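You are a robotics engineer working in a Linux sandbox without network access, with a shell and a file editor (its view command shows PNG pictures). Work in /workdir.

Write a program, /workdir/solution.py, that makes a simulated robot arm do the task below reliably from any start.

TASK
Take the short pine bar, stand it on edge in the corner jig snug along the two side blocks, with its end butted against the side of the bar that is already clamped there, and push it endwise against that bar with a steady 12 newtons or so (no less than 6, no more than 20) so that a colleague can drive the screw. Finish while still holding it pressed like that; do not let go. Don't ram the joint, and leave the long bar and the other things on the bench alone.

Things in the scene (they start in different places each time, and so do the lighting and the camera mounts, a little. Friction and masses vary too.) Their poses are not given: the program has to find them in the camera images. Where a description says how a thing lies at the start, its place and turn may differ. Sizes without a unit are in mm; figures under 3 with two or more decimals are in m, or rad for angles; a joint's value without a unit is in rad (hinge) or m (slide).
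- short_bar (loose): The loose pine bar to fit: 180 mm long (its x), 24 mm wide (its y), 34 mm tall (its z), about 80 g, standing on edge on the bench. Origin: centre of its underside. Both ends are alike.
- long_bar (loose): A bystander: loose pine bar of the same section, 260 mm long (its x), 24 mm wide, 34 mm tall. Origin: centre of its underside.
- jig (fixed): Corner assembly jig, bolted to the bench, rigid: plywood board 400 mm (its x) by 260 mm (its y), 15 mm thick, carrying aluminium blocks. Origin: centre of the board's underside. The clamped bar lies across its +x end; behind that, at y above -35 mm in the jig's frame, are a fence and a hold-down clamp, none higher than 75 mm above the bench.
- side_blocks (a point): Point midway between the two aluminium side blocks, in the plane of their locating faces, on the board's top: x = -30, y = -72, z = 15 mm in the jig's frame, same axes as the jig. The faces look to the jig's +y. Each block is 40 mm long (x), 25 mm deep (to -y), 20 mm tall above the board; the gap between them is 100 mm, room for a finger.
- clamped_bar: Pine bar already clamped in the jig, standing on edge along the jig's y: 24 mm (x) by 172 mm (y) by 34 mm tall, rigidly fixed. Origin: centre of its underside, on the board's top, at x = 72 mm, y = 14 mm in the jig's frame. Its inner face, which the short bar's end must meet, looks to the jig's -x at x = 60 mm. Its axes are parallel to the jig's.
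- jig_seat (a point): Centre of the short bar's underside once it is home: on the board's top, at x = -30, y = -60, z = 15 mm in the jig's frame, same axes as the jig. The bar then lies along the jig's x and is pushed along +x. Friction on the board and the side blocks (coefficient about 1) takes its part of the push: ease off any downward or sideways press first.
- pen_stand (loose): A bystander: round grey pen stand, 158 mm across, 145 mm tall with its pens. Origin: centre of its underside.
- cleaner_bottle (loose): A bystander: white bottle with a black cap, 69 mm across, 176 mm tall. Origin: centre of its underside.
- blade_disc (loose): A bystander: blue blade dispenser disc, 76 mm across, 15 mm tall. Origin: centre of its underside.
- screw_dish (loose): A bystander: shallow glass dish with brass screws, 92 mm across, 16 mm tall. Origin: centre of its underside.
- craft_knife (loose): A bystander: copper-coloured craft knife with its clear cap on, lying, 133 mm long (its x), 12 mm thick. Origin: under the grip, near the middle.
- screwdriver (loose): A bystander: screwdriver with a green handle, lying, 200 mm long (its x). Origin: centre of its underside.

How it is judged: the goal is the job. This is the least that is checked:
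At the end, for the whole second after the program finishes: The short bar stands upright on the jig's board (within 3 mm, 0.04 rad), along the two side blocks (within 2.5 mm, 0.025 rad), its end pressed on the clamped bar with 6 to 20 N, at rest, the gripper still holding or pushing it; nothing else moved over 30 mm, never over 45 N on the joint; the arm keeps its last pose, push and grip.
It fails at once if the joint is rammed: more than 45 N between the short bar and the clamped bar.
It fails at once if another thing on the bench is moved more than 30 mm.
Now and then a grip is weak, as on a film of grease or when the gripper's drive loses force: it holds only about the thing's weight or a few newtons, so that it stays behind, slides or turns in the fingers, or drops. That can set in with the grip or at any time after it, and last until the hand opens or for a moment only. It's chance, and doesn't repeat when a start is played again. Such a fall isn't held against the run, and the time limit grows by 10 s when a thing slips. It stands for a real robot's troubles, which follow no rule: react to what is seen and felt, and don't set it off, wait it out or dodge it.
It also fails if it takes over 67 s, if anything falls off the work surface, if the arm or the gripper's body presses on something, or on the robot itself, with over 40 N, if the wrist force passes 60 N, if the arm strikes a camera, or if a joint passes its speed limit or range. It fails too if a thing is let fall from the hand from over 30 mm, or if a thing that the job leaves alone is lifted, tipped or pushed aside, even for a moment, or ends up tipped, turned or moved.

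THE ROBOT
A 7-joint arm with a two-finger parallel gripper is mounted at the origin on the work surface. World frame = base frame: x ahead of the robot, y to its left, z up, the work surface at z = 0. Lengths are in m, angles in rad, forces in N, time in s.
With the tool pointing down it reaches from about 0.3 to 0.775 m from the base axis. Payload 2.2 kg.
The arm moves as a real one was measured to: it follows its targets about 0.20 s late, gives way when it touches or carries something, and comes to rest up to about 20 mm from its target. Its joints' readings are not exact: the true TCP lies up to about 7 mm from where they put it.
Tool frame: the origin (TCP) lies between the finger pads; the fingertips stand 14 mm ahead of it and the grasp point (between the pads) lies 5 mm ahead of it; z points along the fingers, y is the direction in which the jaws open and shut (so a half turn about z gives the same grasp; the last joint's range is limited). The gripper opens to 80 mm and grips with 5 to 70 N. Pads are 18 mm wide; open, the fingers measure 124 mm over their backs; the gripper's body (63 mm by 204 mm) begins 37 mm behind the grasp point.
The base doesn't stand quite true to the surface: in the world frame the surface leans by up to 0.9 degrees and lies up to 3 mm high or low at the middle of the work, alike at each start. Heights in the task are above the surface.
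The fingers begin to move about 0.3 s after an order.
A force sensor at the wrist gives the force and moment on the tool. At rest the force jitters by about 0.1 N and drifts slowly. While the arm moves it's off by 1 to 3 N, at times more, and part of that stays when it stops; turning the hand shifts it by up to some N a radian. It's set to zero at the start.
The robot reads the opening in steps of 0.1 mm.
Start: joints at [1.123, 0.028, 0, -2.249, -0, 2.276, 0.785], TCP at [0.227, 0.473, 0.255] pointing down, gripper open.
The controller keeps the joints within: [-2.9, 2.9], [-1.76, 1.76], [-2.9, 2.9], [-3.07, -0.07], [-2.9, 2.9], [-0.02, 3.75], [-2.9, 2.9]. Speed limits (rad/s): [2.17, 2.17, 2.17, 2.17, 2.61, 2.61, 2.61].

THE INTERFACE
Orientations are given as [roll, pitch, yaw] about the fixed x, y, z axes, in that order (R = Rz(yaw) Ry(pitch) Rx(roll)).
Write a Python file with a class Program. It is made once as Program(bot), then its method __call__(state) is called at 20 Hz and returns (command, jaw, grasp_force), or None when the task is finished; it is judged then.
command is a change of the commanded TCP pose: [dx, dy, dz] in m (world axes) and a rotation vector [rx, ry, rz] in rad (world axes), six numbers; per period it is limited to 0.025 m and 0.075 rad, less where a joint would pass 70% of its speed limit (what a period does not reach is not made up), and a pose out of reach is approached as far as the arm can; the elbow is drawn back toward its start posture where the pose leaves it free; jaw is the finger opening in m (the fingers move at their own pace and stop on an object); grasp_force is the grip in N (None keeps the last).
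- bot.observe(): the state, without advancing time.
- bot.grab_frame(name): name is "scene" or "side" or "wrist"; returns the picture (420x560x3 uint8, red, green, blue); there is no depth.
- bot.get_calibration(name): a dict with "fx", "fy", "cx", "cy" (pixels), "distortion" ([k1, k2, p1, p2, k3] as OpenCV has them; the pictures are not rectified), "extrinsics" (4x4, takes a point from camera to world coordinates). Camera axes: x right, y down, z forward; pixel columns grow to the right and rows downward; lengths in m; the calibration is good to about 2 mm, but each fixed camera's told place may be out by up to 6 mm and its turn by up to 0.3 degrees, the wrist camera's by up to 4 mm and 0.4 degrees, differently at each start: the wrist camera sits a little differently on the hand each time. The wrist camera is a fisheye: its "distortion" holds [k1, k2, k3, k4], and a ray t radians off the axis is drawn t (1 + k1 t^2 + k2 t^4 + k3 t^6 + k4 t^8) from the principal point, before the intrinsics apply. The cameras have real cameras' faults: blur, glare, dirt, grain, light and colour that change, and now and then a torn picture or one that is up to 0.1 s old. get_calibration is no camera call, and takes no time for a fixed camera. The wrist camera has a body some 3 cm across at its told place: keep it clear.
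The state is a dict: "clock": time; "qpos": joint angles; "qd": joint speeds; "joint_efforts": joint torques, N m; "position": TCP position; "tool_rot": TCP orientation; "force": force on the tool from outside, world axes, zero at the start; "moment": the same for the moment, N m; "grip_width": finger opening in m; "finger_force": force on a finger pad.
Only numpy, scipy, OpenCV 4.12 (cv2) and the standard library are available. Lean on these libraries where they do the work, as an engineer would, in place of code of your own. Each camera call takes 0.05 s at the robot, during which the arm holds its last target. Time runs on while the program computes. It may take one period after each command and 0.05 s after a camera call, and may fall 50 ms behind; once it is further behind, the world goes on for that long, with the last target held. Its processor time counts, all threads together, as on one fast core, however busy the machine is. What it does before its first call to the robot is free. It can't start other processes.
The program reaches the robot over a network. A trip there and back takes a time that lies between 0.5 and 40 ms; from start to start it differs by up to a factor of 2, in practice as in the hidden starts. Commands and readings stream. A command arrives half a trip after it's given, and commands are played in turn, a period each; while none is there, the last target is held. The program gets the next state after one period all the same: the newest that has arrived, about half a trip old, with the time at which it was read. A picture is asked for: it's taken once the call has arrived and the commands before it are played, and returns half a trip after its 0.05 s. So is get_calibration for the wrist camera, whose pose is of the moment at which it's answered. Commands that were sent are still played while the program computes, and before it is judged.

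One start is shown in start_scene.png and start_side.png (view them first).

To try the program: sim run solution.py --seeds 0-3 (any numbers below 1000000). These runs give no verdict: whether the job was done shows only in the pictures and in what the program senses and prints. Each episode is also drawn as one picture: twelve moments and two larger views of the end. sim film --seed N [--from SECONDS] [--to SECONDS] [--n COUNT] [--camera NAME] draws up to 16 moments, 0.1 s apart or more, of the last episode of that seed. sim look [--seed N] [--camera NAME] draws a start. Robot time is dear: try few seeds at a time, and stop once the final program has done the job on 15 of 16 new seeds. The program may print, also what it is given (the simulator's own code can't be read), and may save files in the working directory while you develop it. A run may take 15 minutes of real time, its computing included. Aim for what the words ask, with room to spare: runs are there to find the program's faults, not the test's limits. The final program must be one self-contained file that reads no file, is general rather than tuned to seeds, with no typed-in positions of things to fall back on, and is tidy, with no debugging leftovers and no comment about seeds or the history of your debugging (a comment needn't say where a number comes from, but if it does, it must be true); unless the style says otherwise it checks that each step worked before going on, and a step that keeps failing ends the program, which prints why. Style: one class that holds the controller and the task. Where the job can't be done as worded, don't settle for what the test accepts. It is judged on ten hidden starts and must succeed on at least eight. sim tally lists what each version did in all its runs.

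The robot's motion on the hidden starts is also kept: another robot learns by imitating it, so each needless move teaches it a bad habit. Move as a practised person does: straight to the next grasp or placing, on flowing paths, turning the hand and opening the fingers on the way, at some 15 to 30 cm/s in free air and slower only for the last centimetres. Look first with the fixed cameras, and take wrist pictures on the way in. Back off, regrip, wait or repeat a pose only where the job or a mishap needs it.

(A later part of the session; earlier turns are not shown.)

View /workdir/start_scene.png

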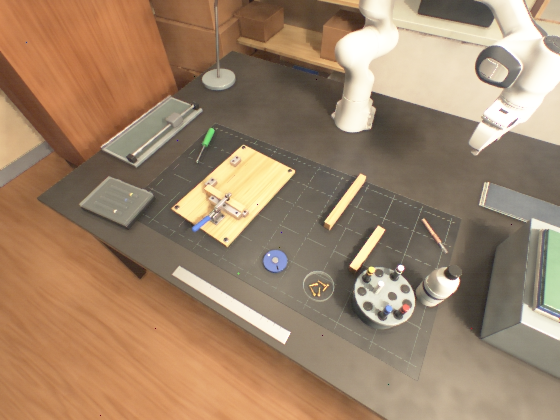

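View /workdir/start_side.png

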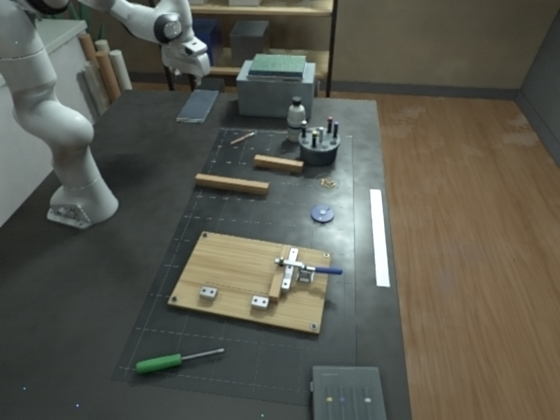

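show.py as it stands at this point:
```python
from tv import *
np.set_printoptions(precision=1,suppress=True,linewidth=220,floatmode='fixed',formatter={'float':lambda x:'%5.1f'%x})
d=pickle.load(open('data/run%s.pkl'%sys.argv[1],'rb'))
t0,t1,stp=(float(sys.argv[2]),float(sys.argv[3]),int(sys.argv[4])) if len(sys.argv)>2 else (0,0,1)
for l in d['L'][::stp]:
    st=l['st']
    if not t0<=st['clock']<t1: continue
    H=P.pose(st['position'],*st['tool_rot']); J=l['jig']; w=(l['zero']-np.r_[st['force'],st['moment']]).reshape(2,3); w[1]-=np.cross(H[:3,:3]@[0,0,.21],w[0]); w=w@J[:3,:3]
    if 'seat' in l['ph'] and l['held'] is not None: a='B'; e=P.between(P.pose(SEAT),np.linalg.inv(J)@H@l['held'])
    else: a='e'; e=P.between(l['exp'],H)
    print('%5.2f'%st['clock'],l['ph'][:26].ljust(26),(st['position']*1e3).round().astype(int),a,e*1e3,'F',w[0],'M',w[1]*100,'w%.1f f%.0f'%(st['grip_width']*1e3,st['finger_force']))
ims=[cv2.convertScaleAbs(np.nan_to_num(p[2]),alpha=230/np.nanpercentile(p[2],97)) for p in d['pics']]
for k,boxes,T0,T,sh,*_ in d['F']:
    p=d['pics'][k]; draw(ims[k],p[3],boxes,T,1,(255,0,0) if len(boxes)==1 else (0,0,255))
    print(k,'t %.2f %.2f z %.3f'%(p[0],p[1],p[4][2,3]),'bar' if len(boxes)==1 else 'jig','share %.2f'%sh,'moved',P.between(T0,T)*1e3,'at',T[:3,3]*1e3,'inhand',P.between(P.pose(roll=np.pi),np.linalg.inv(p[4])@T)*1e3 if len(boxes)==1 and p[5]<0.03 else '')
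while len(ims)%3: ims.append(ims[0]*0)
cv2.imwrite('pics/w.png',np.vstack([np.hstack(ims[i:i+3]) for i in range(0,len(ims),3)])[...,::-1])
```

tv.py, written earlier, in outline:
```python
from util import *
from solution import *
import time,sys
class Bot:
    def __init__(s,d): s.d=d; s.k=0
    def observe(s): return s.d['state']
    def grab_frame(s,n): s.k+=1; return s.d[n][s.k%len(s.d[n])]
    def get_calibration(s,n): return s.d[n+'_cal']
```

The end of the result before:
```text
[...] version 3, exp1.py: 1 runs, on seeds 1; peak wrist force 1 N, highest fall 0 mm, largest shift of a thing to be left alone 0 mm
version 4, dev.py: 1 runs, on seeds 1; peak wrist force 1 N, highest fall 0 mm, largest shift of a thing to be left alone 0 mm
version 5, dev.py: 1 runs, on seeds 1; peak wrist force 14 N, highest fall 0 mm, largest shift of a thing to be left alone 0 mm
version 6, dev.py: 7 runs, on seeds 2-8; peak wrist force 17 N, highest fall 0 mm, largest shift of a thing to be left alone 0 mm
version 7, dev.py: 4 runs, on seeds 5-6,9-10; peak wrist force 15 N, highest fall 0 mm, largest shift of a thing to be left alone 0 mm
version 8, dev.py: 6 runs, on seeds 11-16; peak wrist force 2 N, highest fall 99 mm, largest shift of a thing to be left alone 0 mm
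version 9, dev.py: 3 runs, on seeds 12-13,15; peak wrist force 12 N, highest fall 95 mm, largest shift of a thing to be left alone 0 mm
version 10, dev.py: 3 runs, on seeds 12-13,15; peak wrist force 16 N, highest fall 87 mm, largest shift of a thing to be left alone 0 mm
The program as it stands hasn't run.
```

```bash
cd /workdir && python3 show.py 13 0 70 4 | tail -75; sed -n 722,742p solution.py
```

```text
 6.72 find_again:295/follow:557  [484 -79 179] e [  1.6   1.8 -13.9  -4.1   2.9   1.3] F [ -0.1   1.8   1.3] M [-42.7  -3.2  -0.0] w45.7 f0
 6.92 find_again:296/wait:564    [487 -75 211] e [  5.1   6.7   0.1   2.1  -3.9   5.5] F [ -0.2   0.3  -0.2] M [ -8.2  -2.8   0.1] w49.9 f0
 7.12 find_again:296/wait:564    [485 -78 225] e [  3.5   3.6   7.6   4.8 -11.7   1.6] F [ -0.6   0.7  -0.3] M [-13.1 -11.4   0.1] w50.0 f0
 8.15 pick:161/follow:557        [478 -80 218] e [ -4.0   3.3   1.6   3.5   3.7  -1.1] F [ -0.8   0.2  -0.2] M [ -3.5 -18.0   0.0] w50.0 f0
 8.35 pick:161/follow:557        [479 -84 215] e [ -4.4   4.8   8.1   2.1   1.2  -2.4] F [ -0.1  -0.3  -0.1] M [  3.7  -4.1   0.4] w50.0 f0
 8.55 pick:161/follow:557        [481 -97 196] e [ -4.0  -0.1  17.2  -2.3  -4.3  -0.1] F [ -0.6  -0.6   0.2] M [ 15.7 -10.4   1.3] w50.0 f0
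 8.75 pick:161/follow:557        [ 481 -105  157] e [ -4.9  -3.4  12.6  -4.1  -3.1  -0.4] F [  0.1   1.9  -0.7] M [-38.4  -0.9   0.1] w50.0 f0
 9.05 pick:161/follow:557        [ 480 -102  107] e [ -5.2  -0.3   1.0  -7.8   5.9   1.9] F [ -1.3   0.2   0.5] M [ -9.4 -25.1   1.0] w50.0 f0
 9.25 pick:161/follow:557        [ 480 -100   91] e [ -5.0   1.0   3.5  -7.0   4.1   1.6] F [ -1.0   0.3   0.3] M [-10.9 -21.0   0.6] w50.0 f0
 9.45 pick:161/follow:557        [ 480 -100   75] e [ -4.1   1.0   4.8  -5.6   3.9   1.9] F [ -0.6   0.1  -0.6] M [ -6.4 -12.3   1.0] w50.0 f0
 9.65 pick:161/follow:557        [ 482 -101   60] e [ -2.0   0.2   3.3  -5.0   4.6   1.9] F [ -0.7   0.2   0.2] M [ -8.1 -15.0  -0.2] w50.0 f0
 9.85 pick:161/follow:557        [ 483 -101   48] e [ -0.9  -0.1   0.4  -4.1   4.8   1.9] F [ -0.6  -0.1  -0.0] M [ -1.4 -14.5   1.8] w50.0 f0
10.05 pick:162/close:244/wait:56 [ 484 -101   42] e [  0.1  -0.2  -1.8  -2.2   4.0   1.0] F [ -0.4   0.4   0.5] M [-11.2  -9.0   1.1] w50.0 f0
10.25 pick:162/close:244/wait:56 [ 485 -101   41] e [  0.6  -0.3  -1.0   0.2   1.2  -0.5] F [ -0.8   0.2   0.0] M [ -7.2 -15.9   1.1] w47.9 f0
10.45 pick:164/stand_up:317/rele [ 485 -101   41] e [  0.7  -0.1  -0.8   2.2   0.6  -1.3] F [ -0.5   0.3  -0.1] M [-10.3 -11.1  -1.0] w33.7 f50
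10.65 pick:164/stand_up:317/rele [ 485 -101   41] e [  0.7  -0.1  -0.7   3.6   0.2  -2.3] F [ -0.6   0.6   0.6] M [-13.2 -14.3   0.4] w33.7 f50
10.85 pick:164/stand_up:319/foll [ 485 -101   42] e [  0.9  -0.1  -0.5   3.7  -0.7  -2.4] F [ -0.9   0.2   0.2] M [ -7.1 -20.5   0.5] w39.8 f0
11.05 pick:164/stand_up:319/foll [ 486 -101   43] e [  1.9  -0.1  -2.8   1.9  -3.5   1.9] F [ -0.2  -0.1   0.4] M [ -1.4  -6.9   0.5] w49.8 f0
11.25 pick:164/stand_up:319/foll [ 488 -100   49] e [  3.8   0.4  -4.5  -1.6  -7.2   4.6] F [ -1.1   0.3  -0.0] M [ -8.5 -24.6   1.2] w50.0 f0
11.45 pick:164/stand_up:319/foll [ 488 -100   60] e [  5.0   4.0  -1.7  -1.1  -7.2   5.5] F [ -1.1  -0.6  -0.0] M [  2.8 -22.9   0.2] w50.0 f0
11.65 pick:164/stand_up:319/foll [ 485 -109   67] e [  3.7   2.5   3.5  -1.0  -9.4  -3.9] F [ -0.6   0.7   0.9] M [-19.4 -10.4  -0.5] w50.0 f0
11.85 pick:164/stand_up:320/wait [ 478 -121   65] e [ -1.8  -3.9   1.7   0.4  -2.2 -11.1] F [ -1.0   0.2   0.5] M [ -1.7 -23.6   1.9] w50.0 f0
12.05 pick:164/stand_up:320/wait [ 476 -122   64] e [ -3.1  -3.4   0.7   1.1   1.1  -7.7] F [ -1.0   1.3   0.6] M [-27.4 -20.7   0.1] w50.0 f0
12.25 pick:164/stand_up:320/wait [ 477 -117   64] e [ -1.9   2.0   0.5   2.6   1.4   5.3] F [ -0.5   0.1   0.3] M [ -6.3 -10.8   1.0] w50.0 f0
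12.45 pick:164/stand_up:320/wait [ 478 -116   64] e [ -0.4   3.1   0.6   2.1   0.1  10.0] F [ -0.3   0.3   0.1] M [ -7.3  -6.1   1.3] w50.0 f0
12.65 pick:164/stand_up:320/wait [ 480 -116   64] e [  0.8   2.8   0.4   1.7  -0.8   7.8] F [ -1.1   0.4   0.1] M [-12.3 -24.3   0.0] w50.0 f0
12.85 pick:164/stand_up:320/wait [ 480 -118   63] e [  0.8   1.0   0.1   1.6  -0.9   0.7] F [ -0.7   0.3  -0.2] M [ -8.1 -16.2  -0.3] w50.0 f0
13.05 pick:164/stand_up:320/wait [ 479 -120   63] e [  0.2  -1.4   0.0   1.0  -0.6  -2.8] F [ -0.7   0.7  -0.3] M [-16.8 -16.3   1.2] w50.0 f0
13.25 pick:164/stand_up:325      [ 479 -121   63] e [  0.1  -1.8   0.0   0.7  -0.5  -2.1] F [  0.0   0.0  -0.1] M [ -1.2   1.0  -0.5] w50.0 f0
13.45 pick:164/stand_up:325      [ 479 -119   63] e [  0.2  -0.3  -0.4   0.7   0.4  -3.4] F [ -0.2  -0.1   0.4] M [  0.3  -3.2  -0.5] w50.0 f0
13.65 pick:164/stand_up:325      [ 478 -118   60] e [ -0.7   1.1  -3.5   3.4   4.6  -3.6] F [ -0.2  -0.2   0.6] M [  2.3  -3.9  -0.6] w50.0 f0
13.85 pick:164/stand_up:325      [ 478 -118   56] e [ -0.8   0.8  -6.9   5.3   3.2  -5.1] F [  0.4  -0.7  -3.1] M [ -1.5 -17.4  -4.2] w50.0 f2
14.05 pick:164/stand_up:331/foll [ 478 -118   57] e [  0.1  -1.1   0.1  -1.3  -0.3   3.7] F [  1.8  -0.2  -4.1] M [ -5.1  -2.4  -3.9] w50.0 f2
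14.25 pick:164/stand_up:331/foll [ 479 -118   57] e [  0.5  -4.3   0.3  -3.6  -2.8   2.6] F [  0.6   1.1  -2.6] M [ -8.0  -9.7  -3.4] w50.0 f2
14.45 pick:164/stand_up:331/foll [ 480 -115   57] e [  1.3  -7.0   1.0  -5.4  -7.5   1.1] F [  0.3   2.2  -5.0] M [-11.4 -14.3  -2.2] w49.9 f3
14.65 pick:164/stand_up:331/foll [ 482 -110   57] e [  2.7  -7.2   2.8  -6.0 -10.1   1.6] F [  1.9   4.1 -11.3] M [-28.1 -19.9 -11.1] w49.9 f6
14.85 pick:164/stand_up:331/foll [ 482 -104   57] e [  3.2  -6.8   5.7  -5.7  -9.9   3.5] F [  3.5   2.7 -14.4] M [-45.2 -15.6 -10.6] w49.9 f7
15.05 pick:164/stand_up:331/foll [482 -89  54] e [  2.6   2.9   3.8  -0.3  -5.9   6.3] F [ -1.1  -0.2  -0.6] M [ -8.6 -13.9   2.6] w50.0 f0
15.25 pick:164/stand_up:331/foll [477 -79  41] e [ -2.6   6.6  -8.4   1.5   8.7   6.0] F [  0.3  -0.6   0.6] M [  8.4   4.5   0.9] w50.0 f0
15.45 pick:164/stand_up:331/foll [476 -77  39] e [ -3.3   2.3 -10.1   1.4  10.7   3.0] F [ -0.0  -0.2   0.4] M [  4.5  -1.0   1.2] w50.0 f0
15.65 pick:164/stand_up:333/foll [479 -75  42] e [ -1.1  -0.2  -6.5   0.6   4.0   1.5] F [ -0.2   0.3   0.8] M [ -7.2  -3.1  -0.4] w50.0 f0
15.85 pick:164/stand_up:333/foll [481 -73  45] e [ -0.3   0.1  -0.6   0.1  -2.3   1.5] F [ -0.4  -0.5   0.3] M [  8.0  -6.8   0.4] w50.0 f0
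16.05 pick:164/stand_up:334/clos [483 -72  44] e [ -0.9   0.0   1.9   0.6  -2.0   0.4] F [ -0.4  -0.3   0.1] M [  4.4  -7.1  -1.3] w50.0 f0
16.25 pick:164/stand_up:334/clos [484 -72  40] e [ -0.8  -0.2   0.2   0.9   1.5  -0.4] F [  0.2   0.0   0.8] M [ -2.0   5.6   0.3] w50.0 f0
16.45 pick:164/stand_up:334/clos [484 -72  39] e [ -0.4  -0.3  -0.3   0.9   2.1  -0.7] F [ -0.2  -0.4   0.3] M [  7.5  -3.8   0.1] w39.2 f0
16.65 carry:181                  [485 -72  39] e [ -0.2  -0.1  -0.3   1.0   1.6  -0.6] F [ -0.4  -0.5   0.3] M [  5.0  -8.4   0.5] w23.7 f50
16.85 carry:181                  [485 -72  40] e [ -0.1   0.2  -5.4   0.9   1.3  -0.5] F [  0.2  -0.1   0.9] M [  2.4   3.3  -0.1] w23.7 f50
17.05 carry:181                  [486 -72  47] e [  0.8   7.2  -7.3   0.5   0.1   1.7] F [  0.1  -1.2   1.0] M [ 17.0   2.6   0.1] w23.7 f50
17.25 carry:181                  [489 -88  59] e [  0.9  15.9  -0.8   0.4  -0.3  36.8] F [  1.5  -1.2  -1.8] M [ 15.8  31.9  -0.8] w23.7 f50
17.45 carry:181                  [ 490 -128   64] e [ -0.8   4.8   2.7  -7.0   1.0   9.8] F [  0.4   2.7   0.8] M [-37.8  11.1   0.0] w23.7 f50
17.65 carry:181                  [ 491 -156   63] e [ -2.0  -4.0   4.2  -9.1   1.4  -5.3] F [  1.0  -0.2  -0.7] M [  5.7  19.5  -0.1] w23.7 f50
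17.85 seat:211/feel:232          [ 493 -165   59] B [ -8.1   4.1  15.7  -9.3  -1.3  -1.0] F [  3.0   0.2  -7.6] M [ -1.8  59.2   0.6] w23.7 f50
18.05 seat:211/feel:232          [ 494 -165   59] B [ -6.6   4.6  16.1  -8.5  -2.7   0.7] F [  0.8  -1.1  -3.8] M [  4.4  16.1  -3.6] w23.7 f50
18.25 seat:211/feel:232          [ 494 -167   60] B [ -6.7   2.8  16.3  -8.1  -1.4   1.3] F [ -0.3  -3.5  -2.9] M [  1.7  15.5  20.7] w23.7 f50
18.45 seat:212/feel:232          [ 494 -167   60] B [ -6.7   2.7  16.3  -7.4  -1.2   0.7] F [ -0.5  -5.1  -2.6] M [  4.6  17.4  19.9] w23.7 f50
18.65 seat:212/feel:232          [ 495 -167   60] B [ -5.9   2.6  16.9  -6.6   5.5  -3.1] F [  0.1  -0.6  -1.5] M [  4.8  -2.3   1.2] w23.7 f50
18.85 seat:212/feel:232          [ 495 -168   60] B [ -5.4   2.3  17.0  -5.1   9.4  -2.2] F [  4.7  -1.6  -3.9] M [  5.3  12.2 -13.4] w23.7 f50
19.05 seat:212/feel:232          [ 495 -168   60] B [ -5.2   1.9  17.0  -2.4   9.1   1.6] F [  7.0  -1.8  -4.6] M [  8.8  10.3 -19.8] w23.7 f50
19.25 seat:212/feel:232          [ 495 -168   60] B [ -5.1   1.8  17.1  -2.3   8.9   1.5] F [  9.6  -1.8  -4.6] M [ 10.7  15.3 -20.9] w23.7 f50
19.45 seat:212/feel:232          [ 495 -168   60] B [ -5.1   1.8  17.1  -2.4   8.7   1.5] F [ 11.0  -1.8  -4.6] M [ 10.9  14.1 -23.1] w23.7 f50
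19.65 seat:212/feel:232          [ 496 -168   61] B [ -4.9   1.8  17.4  -3.5   8.0   3.9] F [ 11.9  -0.5  -2.4] M [  7.6   1.9 -15.0] w23.7 f50
19.85 seat:212/feel:232          [ 495 -168   60] B [ -4.9   1.7  17.2  -5.4  -1.0   5.4] F [ 10.9  -0.7  -2.2] M [  7.4 -16.6 -10.5] w23.7 f50
20.05 seat:212/feel:232          [ 495 -168   60] B [ -4.9   1.6  17.2  -5.6  -1.8   5.4] F [ 11.5  -1.4  -2.4] M [  8.5 -18.5 -15.0] w23.7 f50
20.25 seat:212/feel:232          [ 496 -168   60] B [ -4.9   1.7  17.2  -6.0  -1.5   6.0] F [ 11.1  -0.5  -0.3] M [  3.8 -16.0 -15.2] w23.7 f50
20.45 seat:212/feel:232          [ 495 -168   60] B [ -4.9   1.6  17.2  -6.1  -1.5   5.9] F [ 11.2  -1.4  -1.1] M [  3.5 -21.4 -21.3] w23.7 f50
20.65 seat:212/feel:232          [ 495 -168   60] B [ -4.9   1.5  17.2  -6.2  -1.5   5.2] F [ 12.3  -1.6  -2.0] M [  4.6 -21.6 -27.3] w23.7 f50
20.85                            [ 496 -168   60] e [  0.0   0.0   0.0   0.0   0.0   0.0] F [ 12.3  -2.1  -2.0] M [  0.9 -20.0 -30.3] w23.7 f50
0 t 2.51 2.57 z 0.125 bar share 1.00 moved [ 13.2  -5.1  -1.2  -0.1  -0.5 -22.2] at [489.2 245.3  19.8] inhand 
1 t 2.67 2.72 z 0.100 bar share 1.00 moved [ -1.0   0.5   4.1   0.1   0.2   8.8] at [488.2 245.8  24.0] inhand 
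2 t 4.62 4.67 z 0.035 bar share 1.00 moved [  2.0  -1.7   0.2   0.0   0.0   0.0] at [491.6 245.3  30.3] inhand [ -7.0   2.6   4.7  -0.0  -3.8  -0.0]
3 t 7.22 7.59 z 0.219 jig share 0.64 moved [  9.9 -13.4   0.9  -0.0   0.0 -32.5] at [494.5 -173.1  38.2] inhand 
3 t 7.22 7.59 z 0.219 jig share 0.67 moved [  0.2   0.0   0.2   1.0  -2.3   0.3] at [494.7 -173.1  38.4] inhand 
3 t 7.22 7.59 z 0.219 bar share 0.97 moved [ -0.9   0.0   0.2  -0.0  -0.0  -0.3] at [481.3 -103.5  32.3] inhand 
4 t 8.80 8.85 z 0.147 bar share 0.94 moved [ -2.1   2.0  -0.3   0.0   0.1   2.9] at [479.2 -101.5  32.0] inhand 
5 t 8.95 9.00 z 0.119 bar share 0.94 moved [ -0.3   0.7   0.0   0.0   0.1   2.7] at [479.0 -100.8  32.0] inhand 
    def edges_seen(self, cal, pieces, T, axes):
        """For each piece: its pixel, its extent, its inward normal, and its pixels across per unit of each axis."""
        a, b, centre = (self.apply(T, points) for points in pieces)
        middle = (a + b) / 2
        motion = axes[:, None, :3] + np.cross(axes[:, None, 3:], middle - T[:3, 3])
        uv, ua, ub, inner, *moved = self.project(
            cal, np.array([middle, a, b, middle + 0.01 * (centre - middle), *(middle + 0.01 * motion)]))
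        normal = (ub - ua)[:, ::-1] * (1, -1) / (np.linalg.norm(ub - ua, axis=1, keepdims=True) + 1e-9)
        normal *= np.where(((inner - uv) * normal).sum(1, keepdims=True) < 0, -1, 1)
        return uv, ub - ua, normal, ((moved - uv) * normal).sum(-1).T / 0.01

    @staticmethod
    def colours_across(image, uv, along, normal, reach):
        """Mean colour along each piece, in half pixels across it, out to one pixel beyond reach."""
        across = np.arange(-2 * reach - 2, 2 * reach + 3, dtype=np.float32)[:, None] / 2
        lines = (uv + np.linspace(-0.4, 0.4, 5)[:, None, None] * along).astype(np.float32)
        grid = lines[:, :, None] + across * normal[:, None].astype(np.float32)
        colours = cv2.remap(image, grid.reshape(-1, len(across), 2), None, cv2.INTER_LINEAR, borderValue=(np.nan,) * 3)
        return colours.reshape(5, len(uv), -1, 3).mean(axis=0)

    @staticmethod
```

View /workdir/pics/w.png

```bash
cd /workdir && python3 -c "
from tv import *
d=pickle.load(open('data/run13.pkl','rb'))
ims=[]
for k in (3,6):
    p=d['pics'][k]
    im=cv2.convertScaleAbs(np.nan_to_num(p[2]),alpha=230/np.nanpercentile(p[2],97)); im=cv2.resize(im,None,fx=2,fy=2)
    draw(im,p[3],JIG,d['L'][-1]['jig'],2,(0,0,255)); ims.append(im)
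cv2.imwrite('pics/x.png',np.hstack(ims)[...,::-1])
"; python3 show.py 13 17.3 18.2 1 | head -20
```

View /workdir/pics/x.png

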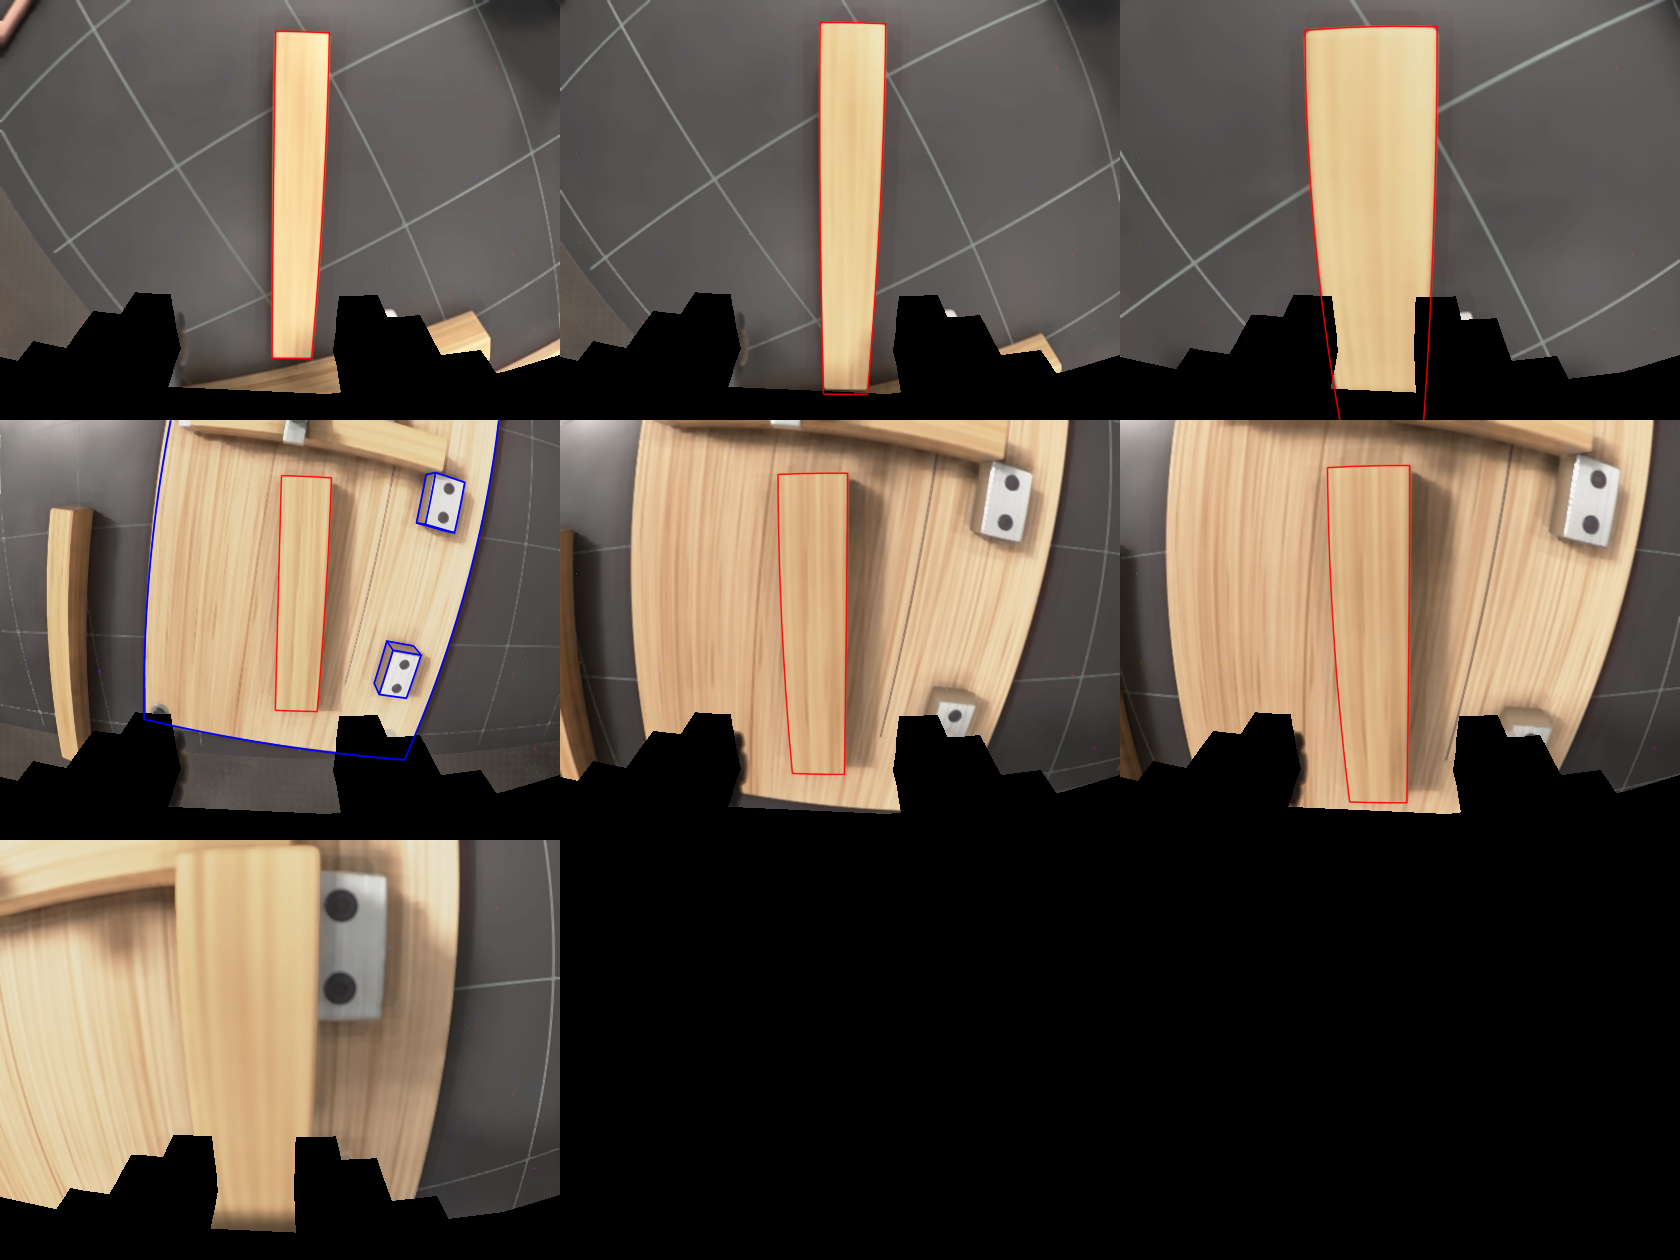

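```text
17.30 carry:181                  [490 -97  60] e [  0.8  14.6   0.2  -1.5   0.1  37.4] F [ -1.2  -0.3  -0.5] M [  5.6 -21.0  -0.7] w23.7 f50
17.35 carry:181                  [ 490 -107   62] e [  0.4  11.9   1.1  -3.6   0.6  28.6] F [ -2.6   0.7  -0.9] M [ -8.5 -52.9   1.7] w23.7 f50
17.40 carry:181                  [ 490 -118   63] e [ -0.2   8.4   2.0  -5.4   0.8  17.6] F [ -1.6   1.4   0.7] M [-15.8 -31.7   1.8] w23.7 f50
17.45 carry:181                  [ 490 -128   64] e [ -0.8   4.8   2.7  -7.0   1.0   9.8] F [  0.4   2.7   0.8] M [-37.8  11.1   0.0] w23.7 f50
17.50 carry:181                  [ 491 -137   64] e [ -1.3   1.8   3.3  -8.0   1.1   2.4] F [  0.1   2.6   0.9] M [-36.4   4.5   2.5] w23.7 f50
17.55 carry:181                  [ 491 -145   64] e [ -1.6  -0.6   3.7  -8.5   1.1  -2.1] F [ -0.4   1.6   0.3] M [-20.7  -7.9   1.4] w23.7 f50
17.60 carry:181                  [ 491 -151   63] e [ -1.8  -2.5   4.0  -8.8   1.3  -4.5] F [ -0.2   0.4   0.3] M [ -0.5  -3.7   0.3] w23.7 f50
17.65 carry:181                  [ 491 -156   63] e [ -2.0  -4.0   4.2  -9.1   1.4  -5.3] F [  1.0  -0.2  -0.7] M [  5.7  19.5  -0.1] w23.7 f50
17.70 carry:181                  [ 492 -160   62] e [ -2.0  -5.1   4.5  -9.4   1.5  -5.3] F [ -0.3  -0.3  -0.3] M [  5.6  -6.5  -0.5] w23.7 f50
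17.75 carry:181                  [ 492 -163   60] e [ -2.1  -5.7   4.5  -9.1   2.4  -4.8] F [ -0.6   1.0  -0.8] M [-22.8 -10.8  -1.2] w23.7 f50
17.80 seat:211/feel:232          [ 492 -165   59] B [ -9.3   4.7  15.8  -9.2   1.8  -1.1] F [  2.7   0.1  -7.5] M [ -7.5  45.3  -3.3] w23.7 f50
17.85 seat:211/feel:232          [ 493 -165   59] B [ -8.1   4.1  15.7  -9.3  -1.3  -1.0] F [  3.0   0.2  -7.6] M [ -1.8  59.2   0.6] w23.7 f50
17.90 seat:211/feel:232          [ 494 -165   59] B [ -7.3   4.2  15.9  -8.9  -2.8  -0.9] F [  1.4  -0.3  -5.4] M [ 12.2  26.0   2.0] w23.7 f50
17.95 seat:211/feel:232          [ 494 -165   59] B [ -6.9   4.5  16.0  -8.7  -3.4  -0.5] F [  1.4  -0.4  -4.7] M [  9.8  25.5   2.3] w23.7 f50
18.00 seat:211/feel:232          [ 494 -165   59] B [ -6.6   4.7  16.0  -8.6  -3.4   0.0] F [  1.2  -0.7  -3.9] M [ 10.5  20.0  -0.1] w23.7 f50
18.05 seat:211/feel:232          [ 494 -165   59] B [ -6.6   4.6  16.1  -8.5  -2.7   0.7] F [  0.8  -1.1  -3.8] M [  4.4  16.1  -3.6] w23.7 f50
18.10 seat:211/feel:232          [ 494 -165   59] B [ -6.6   4.3  16.2  -8.4  -1.9   1.6] F [  0.2  -1.5  -3.3] M [ 12.3   7.6  -3.7] w23.7 f50
18.15 seat:211/feel:232          [ 494 -166   59] B [ -6.6   3.9  16.3  -8.4  -1.4   2.0] F [ -0.2  -1.4  -3.1] M [  8.3   6.0  -3.8] w23.7 f50
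0 t 2.51 2.57 z 0.125 bar share 1.00 moved [ 13.2  -5.1  -1.2  -0.1  -0.5 -22.2] at [489.2 245.3  19.8] inhand 
1 t 2.67 2.72 z 0.100 bar share 1.00 moved [ -1.0   0.5   4.1   0.1   0.2   8.8] at [488.2 245.8  24.0] inhand
```

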